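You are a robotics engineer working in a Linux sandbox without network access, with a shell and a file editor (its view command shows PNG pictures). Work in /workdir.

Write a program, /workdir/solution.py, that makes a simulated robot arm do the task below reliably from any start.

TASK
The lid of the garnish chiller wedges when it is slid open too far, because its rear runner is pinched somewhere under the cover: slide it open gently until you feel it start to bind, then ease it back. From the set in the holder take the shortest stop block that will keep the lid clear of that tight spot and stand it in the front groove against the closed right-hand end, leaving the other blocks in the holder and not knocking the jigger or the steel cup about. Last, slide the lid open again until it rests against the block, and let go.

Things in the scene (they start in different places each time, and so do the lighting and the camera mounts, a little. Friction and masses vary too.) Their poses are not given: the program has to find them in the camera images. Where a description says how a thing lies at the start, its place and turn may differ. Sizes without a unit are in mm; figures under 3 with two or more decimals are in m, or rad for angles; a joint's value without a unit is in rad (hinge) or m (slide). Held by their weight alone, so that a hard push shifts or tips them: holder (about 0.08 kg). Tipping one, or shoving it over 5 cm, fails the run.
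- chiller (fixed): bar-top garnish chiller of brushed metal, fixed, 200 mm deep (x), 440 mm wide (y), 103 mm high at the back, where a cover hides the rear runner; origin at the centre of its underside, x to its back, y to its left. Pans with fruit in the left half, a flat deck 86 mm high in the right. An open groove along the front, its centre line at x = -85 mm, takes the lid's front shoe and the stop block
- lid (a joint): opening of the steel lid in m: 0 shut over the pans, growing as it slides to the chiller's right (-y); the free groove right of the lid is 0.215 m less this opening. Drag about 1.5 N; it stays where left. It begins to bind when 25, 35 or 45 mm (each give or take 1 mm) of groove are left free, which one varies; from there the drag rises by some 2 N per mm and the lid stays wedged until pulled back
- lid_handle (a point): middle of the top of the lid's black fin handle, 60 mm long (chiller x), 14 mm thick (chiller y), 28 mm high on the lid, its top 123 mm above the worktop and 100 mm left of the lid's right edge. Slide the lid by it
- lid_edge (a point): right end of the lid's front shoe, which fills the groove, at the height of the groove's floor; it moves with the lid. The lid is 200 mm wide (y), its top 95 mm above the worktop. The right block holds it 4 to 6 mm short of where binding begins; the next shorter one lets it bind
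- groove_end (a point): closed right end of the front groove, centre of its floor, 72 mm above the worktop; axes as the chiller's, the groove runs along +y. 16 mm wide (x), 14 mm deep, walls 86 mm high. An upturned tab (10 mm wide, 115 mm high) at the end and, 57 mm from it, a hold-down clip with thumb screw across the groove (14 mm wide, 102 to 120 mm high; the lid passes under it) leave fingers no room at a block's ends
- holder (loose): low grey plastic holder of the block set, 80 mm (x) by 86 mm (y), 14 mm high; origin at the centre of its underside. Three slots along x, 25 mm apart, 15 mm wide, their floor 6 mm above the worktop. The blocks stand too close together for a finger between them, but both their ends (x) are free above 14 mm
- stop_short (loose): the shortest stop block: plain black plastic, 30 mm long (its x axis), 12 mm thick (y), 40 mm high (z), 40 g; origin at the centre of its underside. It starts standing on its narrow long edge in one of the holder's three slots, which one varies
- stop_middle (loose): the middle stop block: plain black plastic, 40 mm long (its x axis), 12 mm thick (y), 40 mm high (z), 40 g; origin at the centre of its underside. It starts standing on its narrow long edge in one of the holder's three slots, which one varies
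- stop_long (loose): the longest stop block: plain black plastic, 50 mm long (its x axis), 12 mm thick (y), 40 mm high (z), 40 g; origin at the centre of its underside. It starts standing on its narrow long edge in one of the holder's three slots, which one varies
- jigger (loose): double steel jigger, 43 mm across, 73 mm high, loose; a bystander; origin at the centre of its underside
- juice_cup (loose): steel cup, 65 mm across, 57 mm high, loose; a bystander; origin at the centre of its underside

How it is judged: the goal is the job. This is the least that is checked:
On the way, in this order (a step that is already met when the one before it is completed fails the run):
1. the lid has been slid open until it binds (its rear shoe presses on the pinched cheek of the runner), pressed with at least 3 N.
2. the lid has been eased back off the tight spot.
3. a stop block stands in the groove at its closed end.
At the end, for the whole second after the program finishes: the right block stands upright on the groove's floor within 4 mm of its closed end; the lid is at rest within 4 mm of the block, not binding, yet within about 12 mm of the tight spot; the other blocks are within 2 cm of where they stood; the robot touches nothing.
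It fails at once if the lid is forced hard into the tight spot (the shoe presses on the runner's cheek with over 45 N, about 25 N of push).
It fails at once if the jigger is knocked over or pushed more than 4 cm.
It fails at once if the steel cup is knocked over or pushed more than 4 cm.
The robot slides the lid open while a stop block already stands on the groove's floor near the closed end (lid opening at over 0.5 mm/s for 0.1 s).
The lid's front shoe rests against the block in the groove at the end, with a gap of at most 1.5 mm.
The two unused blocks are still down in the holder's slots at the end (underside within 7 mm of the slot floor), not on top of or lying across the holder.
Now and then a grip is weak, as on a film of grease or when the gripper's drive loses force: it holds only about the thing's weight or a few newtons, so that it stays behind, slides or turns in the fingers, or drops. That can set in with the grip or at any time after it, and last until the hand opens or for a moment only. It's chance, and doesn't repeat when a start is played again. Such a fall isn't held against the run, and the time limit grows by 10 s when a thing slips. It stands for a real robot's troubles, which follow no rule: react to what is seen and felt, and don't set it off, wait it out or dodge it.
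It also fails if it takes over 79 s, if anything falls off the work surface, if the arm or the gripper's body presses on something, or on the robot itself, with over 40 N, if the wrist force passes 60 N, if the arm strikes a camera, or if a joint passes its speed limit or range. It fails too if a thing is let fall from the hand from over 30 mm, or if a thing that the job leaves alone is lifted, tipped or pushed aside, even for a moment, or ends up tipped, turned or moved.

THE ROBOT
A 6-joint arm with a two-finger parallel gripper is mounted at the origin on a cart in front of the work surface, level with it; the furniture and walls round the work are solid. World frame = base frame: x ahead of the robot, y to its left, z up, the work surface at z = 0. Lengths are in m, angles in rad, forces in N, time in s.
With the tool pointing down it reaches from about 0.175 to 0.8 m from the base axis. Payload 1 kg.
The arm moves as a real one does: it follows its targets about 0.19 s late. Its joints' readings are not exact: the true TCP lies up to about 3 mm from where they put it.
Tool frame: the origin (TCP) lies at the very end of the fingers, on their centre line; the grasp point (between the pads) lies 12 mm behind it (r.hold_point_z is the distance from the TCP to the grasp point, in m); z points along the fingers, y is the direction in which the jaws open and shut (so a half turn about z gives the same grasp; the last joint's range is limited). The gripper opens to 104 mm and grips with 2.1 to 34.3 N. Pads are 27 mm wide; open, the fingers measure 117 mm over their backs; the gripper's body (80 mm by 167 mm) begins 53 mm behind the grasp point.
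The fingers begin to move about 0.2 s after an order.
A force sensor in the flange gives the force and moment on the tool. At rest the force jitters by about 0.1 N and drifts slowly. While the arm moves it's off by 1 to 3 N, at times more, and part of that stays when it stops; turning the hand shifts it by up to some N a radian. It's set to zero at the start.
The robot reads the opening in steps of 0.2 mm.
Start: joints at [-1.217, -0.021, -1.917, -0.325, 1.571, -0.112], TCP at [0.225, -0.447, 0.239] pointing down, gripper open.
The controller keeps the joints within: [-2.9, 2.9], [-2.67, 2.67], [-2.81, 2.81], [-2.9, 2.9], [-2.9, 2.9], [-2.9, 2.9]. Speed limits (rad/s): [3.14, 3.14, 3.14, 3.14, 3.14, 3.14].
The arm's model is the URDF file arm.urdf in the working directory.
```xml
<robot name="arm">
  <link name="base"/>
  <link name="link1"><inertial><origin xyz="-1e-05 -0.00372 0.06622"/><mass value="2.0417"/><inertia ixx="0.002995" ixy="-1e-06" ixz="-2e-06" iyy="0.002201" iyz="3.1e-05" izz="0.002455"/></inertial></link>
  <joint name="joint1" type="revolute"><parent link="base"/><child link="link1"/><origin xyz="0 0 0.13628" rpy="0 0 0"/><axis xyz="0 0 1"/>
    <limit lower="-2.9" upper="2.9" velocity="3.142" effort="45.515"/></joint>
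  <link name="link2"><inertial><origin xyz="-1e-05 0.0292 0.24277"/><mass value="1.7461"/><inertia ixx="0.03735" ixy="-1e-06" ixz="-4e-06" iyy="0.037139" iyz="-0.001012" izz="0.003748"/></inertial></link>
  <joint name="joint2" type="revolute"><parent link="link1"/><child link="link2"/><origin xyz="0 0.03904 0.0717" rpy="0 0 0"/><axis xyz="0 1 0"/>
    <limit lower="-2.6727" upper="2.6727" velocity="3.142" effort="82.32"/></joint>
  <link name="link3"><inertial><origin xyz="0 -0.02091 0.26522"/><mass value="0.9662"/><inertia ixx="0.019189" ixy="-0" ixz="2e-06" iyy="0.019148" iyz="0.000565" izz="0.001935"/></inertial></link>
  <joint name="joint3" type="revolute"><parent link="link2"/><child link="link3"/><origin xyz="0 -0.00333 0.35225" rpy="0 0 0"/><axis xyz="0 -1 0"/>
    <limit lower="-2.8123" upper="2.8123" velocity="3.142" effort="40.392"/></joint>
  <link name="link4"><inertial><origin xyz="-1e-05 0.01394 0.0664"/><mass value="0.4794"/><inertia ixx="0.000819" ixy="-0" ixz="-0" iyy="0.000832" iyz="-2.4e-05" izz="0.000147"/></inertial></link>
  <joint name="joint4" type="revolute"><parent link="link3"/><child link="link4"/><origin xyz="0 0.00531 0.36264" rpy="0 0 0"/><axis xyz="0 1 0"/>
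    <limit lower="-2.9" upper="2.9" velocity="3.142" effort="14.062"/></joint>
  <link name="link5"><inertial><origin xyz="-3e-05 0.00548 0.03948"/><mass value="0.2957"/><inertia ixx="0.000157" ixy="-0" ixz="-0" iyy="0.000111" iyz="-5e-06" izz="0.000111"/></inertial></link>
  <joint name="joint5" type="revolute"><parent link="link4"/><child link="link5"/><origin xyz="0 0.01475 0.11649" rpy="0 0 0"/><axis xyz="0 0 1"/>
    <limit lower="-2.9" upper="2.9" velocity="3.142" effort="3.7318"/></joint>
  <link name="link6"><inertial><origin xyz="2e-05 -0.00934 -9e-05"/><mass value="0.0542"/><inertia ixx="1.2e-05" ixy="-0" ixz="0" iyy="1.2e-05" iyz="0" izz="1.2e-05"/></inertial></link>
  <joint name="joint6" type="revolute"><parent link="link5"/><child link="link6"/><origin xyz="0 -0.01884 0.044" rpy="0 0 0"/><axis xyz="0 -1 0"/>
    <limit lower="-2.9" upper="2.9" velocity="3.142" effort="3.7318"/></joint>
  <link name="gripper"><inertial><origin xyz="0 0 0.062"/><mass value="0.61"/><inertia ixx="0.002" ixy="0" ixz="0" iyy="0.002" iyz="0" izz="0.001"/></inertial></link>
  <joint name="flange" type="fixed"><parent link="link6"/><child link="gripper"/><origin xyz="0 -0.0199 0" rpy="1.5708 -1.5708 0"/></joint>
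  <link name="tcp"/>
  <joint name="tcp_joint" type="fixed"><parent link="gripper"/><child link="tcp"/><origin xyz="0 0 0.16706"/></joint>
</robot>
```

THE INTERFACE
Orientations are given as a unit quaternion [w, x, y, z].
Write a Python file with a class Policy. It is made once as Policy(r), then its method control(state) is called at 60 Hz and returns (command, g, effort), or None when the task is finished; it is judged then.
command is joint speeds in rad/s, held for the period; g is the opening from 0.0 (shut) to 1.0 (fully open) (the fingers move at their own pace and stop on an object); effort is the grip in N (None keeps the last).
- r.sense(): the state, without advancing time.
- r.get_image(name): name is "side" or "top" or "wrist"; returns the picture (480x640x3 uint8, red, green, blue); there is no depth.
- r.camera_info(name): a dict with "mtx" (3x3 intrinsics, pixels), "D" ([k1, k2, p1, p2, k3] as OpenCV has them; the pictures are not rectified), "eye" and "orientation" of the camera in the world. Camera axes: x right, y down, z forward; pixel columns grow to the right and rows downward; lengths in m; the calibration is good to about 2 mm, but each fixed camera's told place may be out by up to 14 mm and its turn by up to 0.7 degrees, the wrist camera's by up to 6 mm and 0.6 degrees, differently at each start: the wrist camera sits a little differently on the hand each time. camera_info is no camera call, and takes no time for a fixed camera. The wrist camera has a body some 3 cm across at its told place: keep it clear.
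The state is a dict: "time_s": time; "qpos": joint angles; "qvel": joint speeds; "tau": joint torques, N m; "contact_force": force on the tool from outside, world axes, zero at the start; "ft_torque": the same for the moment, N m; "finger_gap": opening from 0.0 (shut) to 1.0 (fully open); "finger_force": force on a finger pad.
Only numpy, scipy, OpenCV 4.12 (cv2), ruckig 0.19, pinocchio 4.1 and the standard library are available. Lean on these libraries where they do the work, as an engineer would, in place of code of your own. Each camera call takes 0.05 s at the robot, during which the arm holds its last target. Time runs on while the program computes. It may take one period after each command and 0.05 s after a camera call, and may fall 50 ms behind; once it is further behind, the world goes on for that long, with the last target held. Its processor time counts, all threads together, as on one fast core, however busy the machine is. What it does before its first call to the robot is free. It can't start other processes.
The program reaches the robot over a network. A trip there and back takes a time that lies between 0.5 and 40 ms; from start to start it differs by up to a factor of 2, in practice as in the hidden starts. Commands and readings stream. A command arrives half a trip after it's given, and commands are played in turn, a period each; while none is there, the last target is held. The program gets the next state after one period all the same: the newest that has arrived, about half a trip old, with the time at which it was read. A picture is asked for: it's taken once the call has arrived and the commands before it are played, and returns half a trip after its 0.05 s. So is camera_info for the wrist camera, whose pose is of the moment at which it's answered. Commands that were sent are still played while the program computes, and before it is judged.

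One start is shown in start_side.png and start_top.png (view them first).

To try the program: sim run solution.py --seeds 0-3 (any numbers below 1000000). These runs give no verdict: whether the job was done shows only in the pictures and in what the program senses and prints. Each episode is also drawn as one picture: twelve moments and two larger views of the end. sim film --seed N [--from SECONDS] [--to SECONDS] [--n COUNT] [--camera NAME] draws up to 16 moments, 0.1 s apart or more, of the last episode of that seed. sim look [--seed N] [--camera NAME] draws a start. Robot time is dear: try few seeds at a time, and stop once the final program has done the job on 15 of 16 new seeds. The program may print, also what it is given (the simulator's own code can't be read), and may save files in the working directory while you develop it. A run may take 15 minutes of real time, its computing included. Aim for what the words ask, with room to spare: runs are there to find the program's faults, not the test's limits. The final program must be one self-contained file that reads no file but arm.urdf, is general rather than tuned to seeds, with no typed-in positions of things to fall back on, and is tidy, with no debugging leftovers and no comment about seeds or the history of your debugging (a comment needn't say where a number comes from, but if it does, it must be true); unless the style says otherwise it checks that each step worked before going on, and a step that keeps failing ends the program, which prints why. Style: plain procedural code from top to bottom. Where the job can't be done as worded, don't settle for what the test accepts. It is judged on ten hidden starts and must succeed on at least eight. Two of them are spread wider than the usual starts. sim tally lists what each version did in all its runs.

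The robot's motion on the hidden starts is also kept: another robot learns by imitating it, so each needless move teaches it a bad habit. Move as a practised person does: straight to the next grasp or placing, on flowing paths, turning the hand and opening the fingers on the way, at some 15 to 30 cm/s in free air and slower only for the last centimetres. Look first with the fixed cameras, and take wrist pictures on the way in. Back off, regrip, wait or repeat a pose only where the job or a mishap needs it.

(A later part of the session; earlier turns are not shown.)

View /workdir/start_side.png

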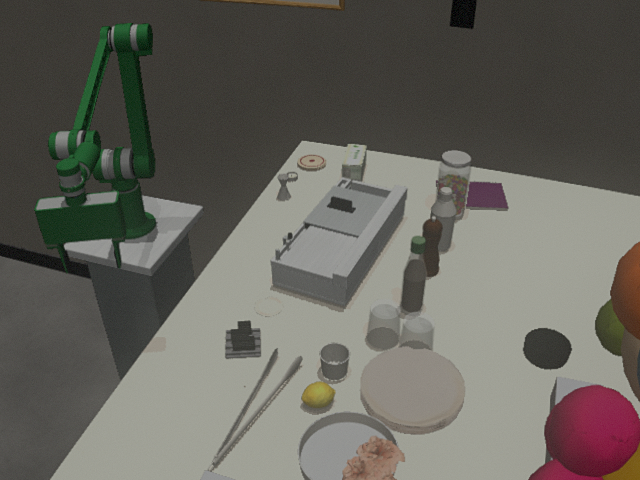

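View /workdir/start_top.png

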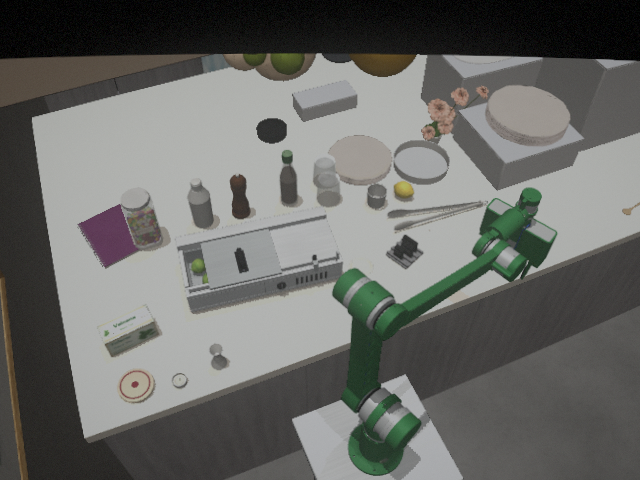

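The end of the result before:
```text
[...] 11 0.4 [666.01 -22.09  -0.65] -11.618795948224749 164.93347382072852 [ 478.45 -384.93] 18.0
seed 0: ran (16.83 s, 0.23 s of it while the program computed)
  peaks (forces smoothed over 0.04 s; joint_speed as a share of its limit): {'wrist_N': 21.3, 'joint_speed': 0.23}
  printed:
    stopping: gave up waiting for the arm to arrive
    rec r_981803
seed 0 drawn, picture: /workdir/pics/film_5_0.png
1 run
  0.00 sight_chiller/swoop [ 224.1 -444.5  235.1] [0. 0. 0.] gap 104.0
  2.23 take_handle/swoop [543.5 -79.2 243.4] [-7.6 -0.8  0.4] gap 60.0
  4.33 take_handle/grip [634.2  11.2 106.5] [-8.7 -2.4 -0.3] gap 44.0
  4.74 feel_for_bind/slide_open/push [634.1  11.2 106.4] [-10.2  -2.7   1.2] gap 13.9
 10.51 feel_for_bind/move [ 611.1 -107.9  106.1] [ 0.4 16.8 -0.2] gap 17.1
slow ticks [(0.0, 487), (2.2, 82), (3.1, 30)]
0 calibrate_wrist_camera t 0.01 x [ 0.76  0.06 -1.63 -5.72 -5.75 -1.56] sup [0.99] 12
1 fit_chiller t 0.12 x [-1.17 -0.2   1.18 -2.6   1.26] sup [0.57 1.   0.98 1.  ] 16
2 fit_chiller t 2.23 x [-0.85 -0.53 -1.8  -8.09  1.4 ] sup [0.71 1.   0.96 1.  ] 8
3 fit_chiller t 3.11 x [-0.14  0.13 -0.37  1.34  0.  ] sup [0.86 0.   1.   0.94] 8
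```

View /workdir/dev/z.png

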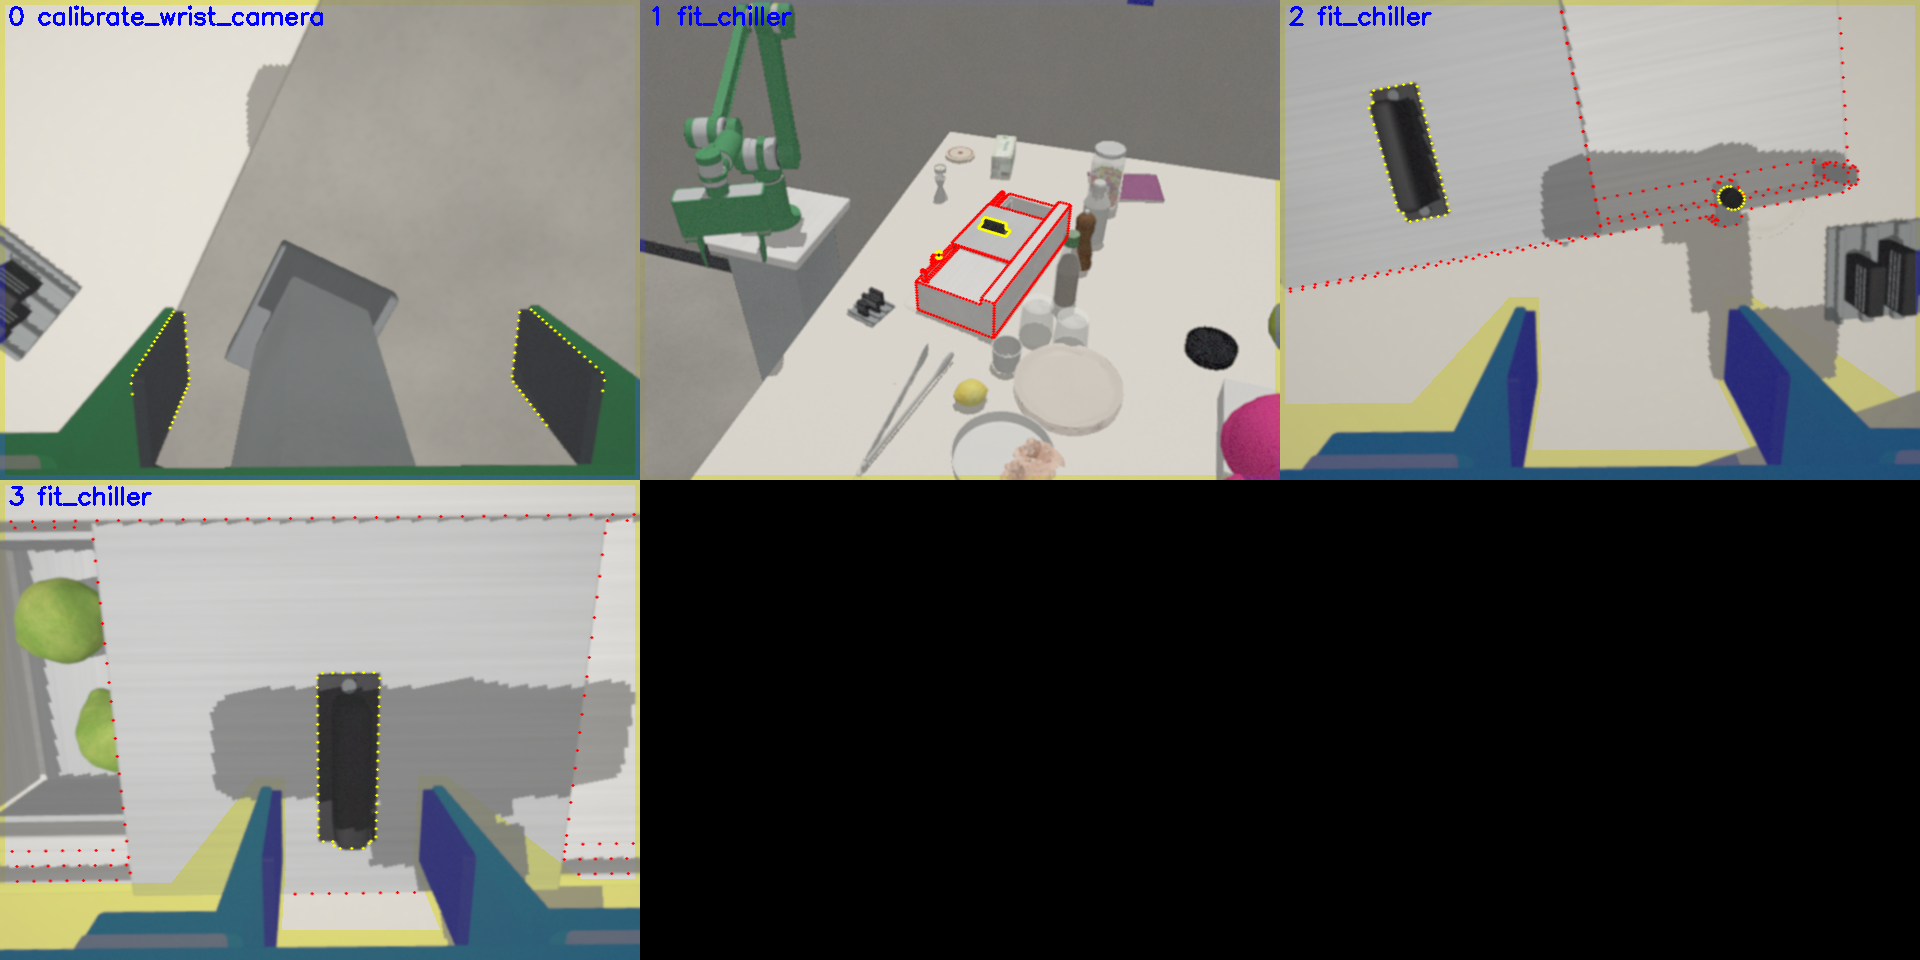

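```bash
cd /workdir; python3 dev/an.py -1 2.2 4.7 6; python3 dev/an.py -1 4.7 12 4
```

```text
  2.31 [-86.9 -51.4 244.5] ref [-64.3 -10.7 240.9] F [-7.1 -1.8  1.5] gap 60.0 0.0 swoop
  2.41 [-74.8 -29.  244.3] ref [-50.7  13.3 237.8] F [-6.7 -3.4 -0.5] gap 60.0 0.0 swoop
  2.51 [-62.4  -8.1 243.6] ref [-42.8  28.5 225.7] F [-8.6 -4.8 -0.8] gap 59.6 0.0 swoop
  2.61 [-52.   12.6 238.3] ref [-39.6  34.8 205.6] F [-7.7 -3.   0.1] gap 46.9 0.0 swoop
  2.71 [-44.7  26.4 225.8] ref [-37.2  35.2 183.6] F [-8.1 -2.8 -0.2] gap 44.4 0.0 swoop
  2.81 [-39.2  33.9 209.1] ref [-34.3  34.6 163.7] F [-7.4 -3.5  0.4] gap 44.0 0.0 swoop
  2.91 [-35.8  36.5 189.2] ref [-31.9  34.1 150.6] F [-7.1 -4.3  0. ] gap 44.0 0.0 swoop
  3.01 [-33.1  37.1 171.4] ref [-31.2  33.9 142. ] F [-8.8 -5.3  0.4] gap 44.0 0.0 swoop
  3.11 [-31.1  37.1 158.3] ref [-30.8  33.8 130.5] F [-7.3 -2.7  0.2] gap 44.0 0.0 swoop
  3.27 [-29.2  36.4 141.9] ref [-30.6  33.7 116. ] F [-7.9 -3.8  0.8] gap 44.0 0.0 swoop
  3.38 [-28.2  35.5 132.1] ref [-30.3  33.5 106.1] F [-8.4 -4.7  0.2] gap 44.0 0.0 swoop
  3.48 [-28.1  34.5 120.3] ref [-30.   33.4 104. ] F [-8.  -3.6 -0.1] gap 44.0 0.0 swoop
  3.58 [-27.9  33.6 112.5] ref [-30.   33.4 104. ] F [-7.9 -4.1 -0.2] gap 44.0 0.0 swoop
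  3.67 [-27.3  32.8 109.4] ref [-30.   33.4 104. ] F [-8.3 -3.8 -0. ] gap 44.0 0.0 swoop
  3.77 [-26.9  31.9 108.4] ref [-30.   33.4 104. ] F [-8.  -3.9  0.2] gap 44.0 0.0 swoop
  3.88 [-26.7  31.2 108. ] ref [-30.   33.4 104. ] F [-7.8 -3.8  0.1] gap 44.0 0.0 swoop
  3.98 [-26.7  31.1 107.8] ref [-30.   33.4 104. ] F [-8.  -3.9  0.2] gap 44.0 0.0 swoop
  4.08 [-26.9  32.  107.6] ref [-30.   33.4 104. ] F [-8.1 -3.9  0.3] gap 44.0 0.0 swoop
  4.17 [-27.   32.6 107.6] ref [-30.   33.4 104. ] F [-8.1 -4.   0.2] gap 44.0 0.0 swoop
  4.28 [-27.2  33.1 107.5] ref [-30.   33.4 104. ] F [-7.7 -4.   0.3] gap 44.0 0.0 swoop
  4.38 [-27.2  33.4 107.5] ref [-30.   33.4 104. ] F [-7.9 -3.9  0. ] gap 44.0 0.0 grip
  4.47 [-27.3  33.6 107.5] ref [-30.   33.4 104. ] F [-7.9 -3.6 -0.3] gap 44.0 0.0 grip
  4.58 [-27.3  33.6 107.4] ref [-30.   33.4 104. ] F [-8.  -4.  -0.2] gap 39.2 0.0 grip
  4.67 [-27.3  33.6 107.5] ref [-30.   33.4 104. ] F [-8.  -3.9 -0.4] gap 15.0 0.0 grip
  4.74 [-27.3  33.2 107.4] ref [-30.   33.4 104. ] F [-9.5 -4.5  1.2] gap 13.9 10.0 push
  4.81 [-27.3  33.2 107.4] ref [-30.   32.9 104. ] F [-8.8 -4.8  0.5] gap 13.9 10.0 push
  4.88 [-27.3  33.2 107.4] ref [-30.   30.5 104. ] F [-9.2 -4.6  1. ] gap 13.9 10.0 push
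  4.94 [-27.3  33.2 107.4] ref [-30.   24.9 104. ] F [-8.8 -4.4  1.7] gap 13.9 10.0 push
  5.01 [-27.3  33.2 107.4] ref [-30.   16.5 104. ] F [-9.4 -4.4  3.1] gap 13.9 10.0 push
  5.08 [-27.3  33.  107.4] ref [-30.    6.7 104. ] F [-5.6 -0.4  0.5] gap 14.1 10.0 push
  5.14 [-27.2  27.  107.4] ref [-30.   -3.3 104. ] F [-8.5 -1.9  0.2] gap 14.1 10.0 push
  5.21 [-27.2  18.4 107.4] ref [-30.  -13.3 104. ] F [-7.3 -2.   1.8] gap 14.1 10.0 push
  5.28 [-27.2   8.6 107.4] ref [-30.  -23.2 104. ] F [-8.1 -2.2  2.4] gap 14.1 10.0 push
  5.34 [-27.2  -1.7 107.4] ref [-30. -32. 104.] F [-8.6 -1.4  3.1] gap 13.9 10.0 push
  5.41 [-27.2 -12.  107.3] ref [-30.  -38.8 104. ] F [-9.7 -0.8  1.9] gap 13.9 10.0 push
  5.47 [-27.2 -21.7 107.4] ref [-30.1 -43.8 104. ] F [-9.3 -1.9  3.1] gap 13.9 10.0 push
  5.54 [-27.2 -30.1 107.4] ref [-30.2 -47.3 104. ] F [-8.8 -2.   3.4] gap 13.9 10.0 push
  5.61 [-27.2 -37.  107.4] ref [-30.2 -49.9 104. ] F [-8.2 -1.6  2.8] gap 13.9 10.0 push
  5.67 [-27.2 -42.3 107.4] ref [-30.2 -51.7 104. ] F [-6.6 -2.   2.5] gap 13.9 10.0 push
  5.74 [-27.1 -46.3 107.4] ref [-30.2 -53.1 104. ] F [-5.9 -2.3  2.2] gap 13.9 10.0 push
  5.81 [-27.1 -49.1 107.4] ref [-30.3 -54.2 104. ] F [-5.5 -1.6  1. ] gap 13.9 10.0 push
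  5.88 [-27.2 -51.3 107.4] ref [-30.3 -55.1 104. ] F [-4.7 -2.3  1. ] gap 13.9 10.0 push
  5.94 [-27.2 -52.8 107.4] ref [-30.3 -55.9 104. ] F [-4.  -2.   0.1] gap 13.9 10.0 push
  6.01 [-27.2 -54.1 107.4] ref [-30.3 -56.7 104. ] F [-3.7 -1.6  0. ] gap 13.9 10.0 push
  6.08 [-27.2 -55.1 107.4] ref [-30.3 -57.5 104. ] F [-3.1 -1.8 -0.4] gap 13.9 10.0 push
  6.14 [-27.2 -56.  107.4] ref [-30.3 -58.3 104. ] F [-2.9 -1.8 -0.7] gap 13.9 10.0 push
  6.21 [-27.2 -56.8 107.4] ref [-30.3 -59.1 104. ] F [-2.8 -2.1 -0.9] gap 13.9 10.0 push
  6.28 [-27.2 -57.6 107.4] ref [-30.3 -59.9 104. ] F [-2.8 -2.  -0.8] gap 13.9 10.0 push
  6.34 [-27.2 -58.5 107.4] ref [-30.3 -60.7 104. ] F [-2.6 -1.9 -0.9] gap 13.9 10.0 push
  6.41 [-27.1 -59.3 107.4] ref [-30.3 -61.5 104. ] F [-2.5 -1.8 -0.9] gap 13.9 10.0 push
  6.47 [-27.2 -60.  107.4] ref [-30.3 -62.3 104. ] F [-3.  -1.5 -0.4] gap 13.9 10.0 push
  6.54 [-27.2 -60.9 107.4] ref [-30.3 -63.1 104. ] F [-2.8 -2.1 -0.7] gap 13.9 10.0 push
  6.61 [-27.1 -61.7 107.4] ref [-30.3 -63.9 104. ] F [-2.6 -1.7 -1. ] gap 13.9 10.0 push
  6.67 [-27.1 -62.5 107.4] ref [-30.3 -64.7 104. ] F [-2.6 -1.8 -0.5] gap 13.9 10.0 push
  6.74 [-27.1 -63.2 107.4] ref [-30.3 -65.5 104. ] F [-2.7 -1.7 -0.8] gap 13.9 10.0 push
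  6.81 [-27.1 -64.1 107.4] ref [-30.3 -66.3 104. ] F [-2.4 -2.2 -1. ] gap 13.9 10.0 push
  6.88 [-27.1 -64.9 107.4] ref [-30.3 -67.1 104. ] F [-2.6 -2.  -0.7] gap 13.9 10.0 push
  6.94 [-27.1 -65.6 107.4] ref [-30.3 -67.9 104. ] F [-2.7 -1.7 -0.8] gap 13.9 10.0 push
  7.01 [-27.1 -66.4 107.4] ref [-30.3 -68.7 104. ] F [-2.6 -2.1 -0.6] gap 13.9 10.0 push
  7.08 [-27.1 -67.2 107.4] ref [-30.3 -69.5 104. ] F [-2.6 -1.9 -0.7] gap 13.9 10.0 push
  7.14 [-27.1 -68.  107.4] ref [-30.3 -70.3 104. ] F [-2.6 -1.8 -0.3] gap 13.9 10.0 push
  7.21 [-27.1 -68.8 107.4] ref [-30.3 -71.1 104. ] F [-2.8 -1.8 -0.7] gap 13.9 10.0 push
  7.28 [-27.1 -69.6 107.4] ref [-30.3 -71.9 104. ] F [-2.4 -1.8 -1.3] gap 13.9 10.0 push
  7.34 [-27.1 -70.4 107.4] ref [-30.3 -72.7 104. ] F [-2.  -2.2 -1. ] gap 13.9 10.0 push
  7.41 [-27.1 -71.2 107.4] ref [-30.3 -73.5 104. ] F [-2.7 -2.  -0.7] gap 13.9 10.0 push
  7.47 [-27.1 -72.  107.4] ref [-30.3 -74.3 104. ] F [-2.3 -1.8 -1.2] gap 13.9 10.0 push
  7.54 [-27.1 -72.8 107.4] ref [-30.3 -75.1 104. ] F [-2.1 -1.1 -0.9] gap 13.9 10.0 push
  7.61 [-27.1 -73.6 107.4] ref [-30.3 -75.9 104. ] F [-2.2 -1.7 -1.1] gap 13.9 10.0 push
  7.67 [-27.1 -74.4 107.4] ref [-30.3 -76.7 104. ] F [-2.4 -1.8 -1. ] gap 13.9 10.0 push
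  7.74 [-27.1 -75.2 107.4] ref [-30.3 -77.5 104. ] F [-2.3 -1.6 -0.9] gap 13.9 10.0 push
  7.81 [-27.1 -76.  107.4] ref [-30.3 -78.3 104. ] F [-2.  -1.7 -1.3] gap 13.9 10.0 push
  7.88 [-27.1 -76.8 107.4] ref [-30.3 -79.1 104. ] F [-2.1 -1.3 -1.1] gap 13.9 10.0 push
  7.94 [-27.1 -77.6 107.4] ref [-30.3 -79.9 104. ] F [-2.3 -1.5 -0.7] gap 13.9 10.0 push
  8.01 [-27.1 -78.4 107.4] ref [-30.3 -80.7 104. ] F [-2.3 -2.1 -0.8] gap 13.9 10.0 push
  8.07 [-27.1 -79.2 107.4] ref [-30.3 -81.5 104. ] F [-2.  -1.3 -1. ] gap 13.9 10.0 push
  8.14 [-27.1 -80.  107.4] ref [-30.3 -82.3 104. ] F [-2.4 -1.8 -0.5] gap 13.9 10.0 push
  8.21 [-27.1 -80.3 107.4] ref [-30.3 -83.1 104. ] F [-2.4 -0.6 -0.5] gap 13.9 10.0 push
  8.28 [-27.1 -80.6 107.4] ref [-30.3 -83.9 104. ] F [-2.  0. -1.] gap 13.9 10.0 push
  8.34 [-27.1 -80.9 107.4] ref [-30.3 -84.7 104. ] F [-2.4  0.4 -0.2] gap 13.9 10.0 push
  8.41 [-27.1 -81.1 107.4] ref [-30.3 -85.5 104. ] F [-2.3  0.7 -0.6] gap 13.9 10.0 push
  8.47 [-27.1 -81.3 107.4] ref [-30.3 -86.3 104. ] F [-2.3  1.4 -0.4] gap 13.9 10.0 push
  8.54 [-27.1 -81.6 107.4] ref [-30.3 -87.1 104. ] F [-2.   2.3 -0.7] gap 13.9 10.0 push
  8.61 [-27.1 -81.8 107.4] ref [-30.3 -87.9 104. ] F [-2.3  2.5 -0.8] gap 13.9 10.0 push
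  8.68 [-27.1 -82.  107.4] ref [-30.3 -88.7 104. ] F [-2.2  3.  -1. ] gap 13.9 10.0 push
  8.74 [-27.1 -82.2 107.4] ref [-30.3 -89.5 104. ] F [-2.2  3.6 -0.5] gap 14.1 10.0 push
  8.81 [-27.1 -82.4 107.4] ref [-30.3 -90.3 104. ] F [-2.1  4.2 -0.7] gap 14.1 10.0 push
  8.88 [-27.1 -82.6 107.3] ref [-30.3 -91.1 104. ] F [-2.3  4.6 -1.1] gap 14.1 10.0 push
  8.94 [-27.1 -82.8 107.4] ref [-30.3 -91.9 104. ] F [-2.1  5.2 -0.9] gap 14.1 10.0 push
  9.01 [-27.1 -83.  107.3] ref [-30.3 -92.7 104. ] F [-2.4  5.9 -0.4] gap 14.1 10.0 push
  9.07 [-27.1 -83.2 107.3] ref [-30.3 -93.5 104. ] F [-2.4  6.2 -0.4] gap 14.1 10.0 push
  9.14 [-27.1 -83.3 107.3] ref [-30.3 -94.3 104. ] F [-2.5  7.1 -0.3] gap 14.1 10.0 push
  9.21 [-27.1 -83.5 107.3] ref [-30.3 -95.1 104. ] F [-2.7  6.9 -0.7] gap 14.1 10.0 push
  9.28 [-27.1 -83.7 107.3] ref [-30.3 -95.9 104. ] F [-2.5  8.2 -0. ] gap 14.1 10.1 push
  9.34 [-27.1 -83.9 107.3] ref [-30.3 -96.7 104. ] F [-2.3  8.7 -0.5] gap 14.1 10.1 push
  9.41 [-27.1 -84.1 107.3] ref [-30.3 -97.5 104. ] F [-2.7  9.1 -0.2] gap 14.1 10.1 push
  9.47 [-27.1 -84.3 107.3] ref [-30.3 -98.3 104. ] F [-2.4  9.6 -0.2] gap 14.1 10.1 push
  9.54 [-27.1 -84.5 107.3] ref [-30.3 -99.1 104. ] F [-2.5 10.1 -0.7] gap 14.3 10.1 push
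  9.61 [-27.1 -84.7 107.2] ref [-30.3 -99.9 104. ] F [-2.3 10.4 -0. ] gap 14.3 10.1 push
  9.68 [-27.1 -84.8 107.2] ref [ -30.3 -100.7  104. ] F [-2.8 10.6 -0.1] gap 14.3 10.1 push
  9.74 [-27.1 -85.  107.2] ref [ -30.3 -101.5  104. ] F [-3.3 11.4 -0.1] gap 14.3 10.1 push
  9.81 [-27.1 -85.2 107.2] ref [ -30.3 -102.3  104. ] F [-3.  11.7  0. ] gap 14.3 10.1 push
  9.88 [-27.1 -85.4 107.2] ref [ -30.3 -103.1  104. ] F [-3.1 12.7 -0. ] gap 14.3 10.1 push
  9.94 [-27.1 -85.6 107.2] ref [ -30.3 -103.9  104. ] F [-3.  13.3 -0. ] gap 14.3 10.1 push
 10.01 [-27.1 -85.8 107.2] ref [ -30.3 -104.7  104. ] F [-3.3 13.6  0.1] gap 14.3 10.1 push
 10.07 [-27.1 -86.  107.2] ref [ -30.3 -105.5  104. ] F [-3.6 14.1  0.5] gap 14.5 10.1 push
 10.14 [-27.1 -86.1 107.2] ref [ -30.3 -106.3  104. ] F [-3.6 15.   0.3] gap 14.5 10.0 push
 10.21 [-27.1 -86.3 107.2] ref [ -30.3 -107.1  104. ] F [-3.6 15.4  0.2] gap 14.5 10.0 push
 10.28 [-27.  -86.5 107.1] ref [ -30.3 -107.9  104. ] F [-3.5 15.4  0.6] gap 14.5 10.0 push
 10.34 [-27.  -86.7 107.1] ref [ -30.3 -108.7  104. ] F [-3.6 16.1  0.4] gap 14.7 10.0 push
 10.41 [-27.  -87.1 107.1] ref [ -30.3 -109.5  104. ] F [-4.  16.5  0.5] gap 15.0 10.0 push
 10.47 [-27.  -87.8 107.1] ref [ -30.3 -110.3  104. ] F [-2.9 16.4  0.1] gap 16.4 10.0 push
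 10.54 [-27.  -88.5 107.1] ref [ -30.2 -110.9  104. ] F [-2.3 16.6 -0.5] gap 17.9 10.0 move
 10.61 [-27.  -89.3 107.1] ref [ -29.4 -110.3  104. ] F [-2.1 16.2 -1.3] gap 19.4 10.0 move
 10.68 [-27.  -89.9 107.1] ref [ -28.5 -107.1  104. ] F [-1.6 16.5 -1.2] gap 20.6 10.0 move
 10.74 [-27.  -89.8 107.1] ref [ -28.3 -100.4  104. ] F [-1.1 16.5 -1.4] gap 20.6 10.1 move
 10.81 [-27.  -89.5 107.1] ref [-28.7 -90.5 104. ] F [-3.1 15.2 -0.4] gap 19.8 10.0 move
 10.88 [-27.1 -86.8 107.1] ref [-29.6 -78.5 104. ] F [-4.2 12.5  0.1] gap 14.5 9.9 move
 10.94 [-27.1 -86.6 107.3] ref [-30.5 -65.9 104. ] F [-0.3  3.5 -3. ] gap 14.1 10.0 move
 11.01 [-27.2 -86.4 107.5] ref [-31.3 -54.2 104. ] F [ 2.6 -5.6 -5.8] gap 14.1 10.0 move
 11.07 [-27.4 -86.2 107.6] ref [-31.7 -44.7 104. ] F [  3.1 -13.1  -7.7] gap 14.3 10.0 move
 11.14 [-27.5 -78.7 107.6] ref [-31.4 -38.6 104. ] F [  2.  -10.3  -5.5] gap 14.3 10.0 move
 11.21 [-27.7 -64.7 107.6] ref [-30.5 -35.7 104. ] F [ 4.2 -3.8 -7.5] gap 14.1 10.0 move
 11.28 [-27.7 -56.7 107.6] ref [-30. -35. 104.] F [ 2.9 -6.3 -5.5] gap 14.1 10.0 move
 11.34 [-27.7 -50.7 107.6] ref [-30. -35. 104.] F [ 0.8 -5.2 -4.5] gap 14.1 10.0 move
 11.41 [-27.6 -47.1 107.6] ref [-30. -35. 104.] F [-0.2 -6.3 -3.5] gap 14.1 10.0 move
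 11.47 [-27.6 -45.2 107.6] ref [-30. -35. 104.] F [-1.6 -5.7 -3.3] gap 14.1 10.0 move
 11.54 [-27.6 -44.2 107.6] ref [-30. -35. 104.] F [-2.2 -6.  -2.5] gap 14.1 10.0 move
 11.61 [-27.6 -43.7 107.6] ref [-30. -35. 104.] F [-2.7 -6.  -1.9] gap 14.1 10.0 move
 11.68 [-27.6 -43.5 107.6] ref [-30. -35. 104.] F [-2.7 -6.3 -1.8] gap 14.1 10.0 move
 11.74 [-27.6 -43.3 107.6] ref [-30. -35. 104.] F [-2.7 -5.9 -1.9] gap 14.1 10.0 move
 11.81 [-27.6 -43.3 107.6] ref [-30. -35. 104.] F [-2.7 -5.8 -1.8] gap 14.1 10.0 move
 11.88 [-27.6 -43.3 107.6] ref [-30. -35. 104.] F [-2.8 -6.  -1.8] gap 14.1 10.0 move
 11.94 [-27.6 -43.3 107.6] ref [-30. -35. 104.] F [-2.8 -5.4 -1.7] gap 14.1 10.0 move
```

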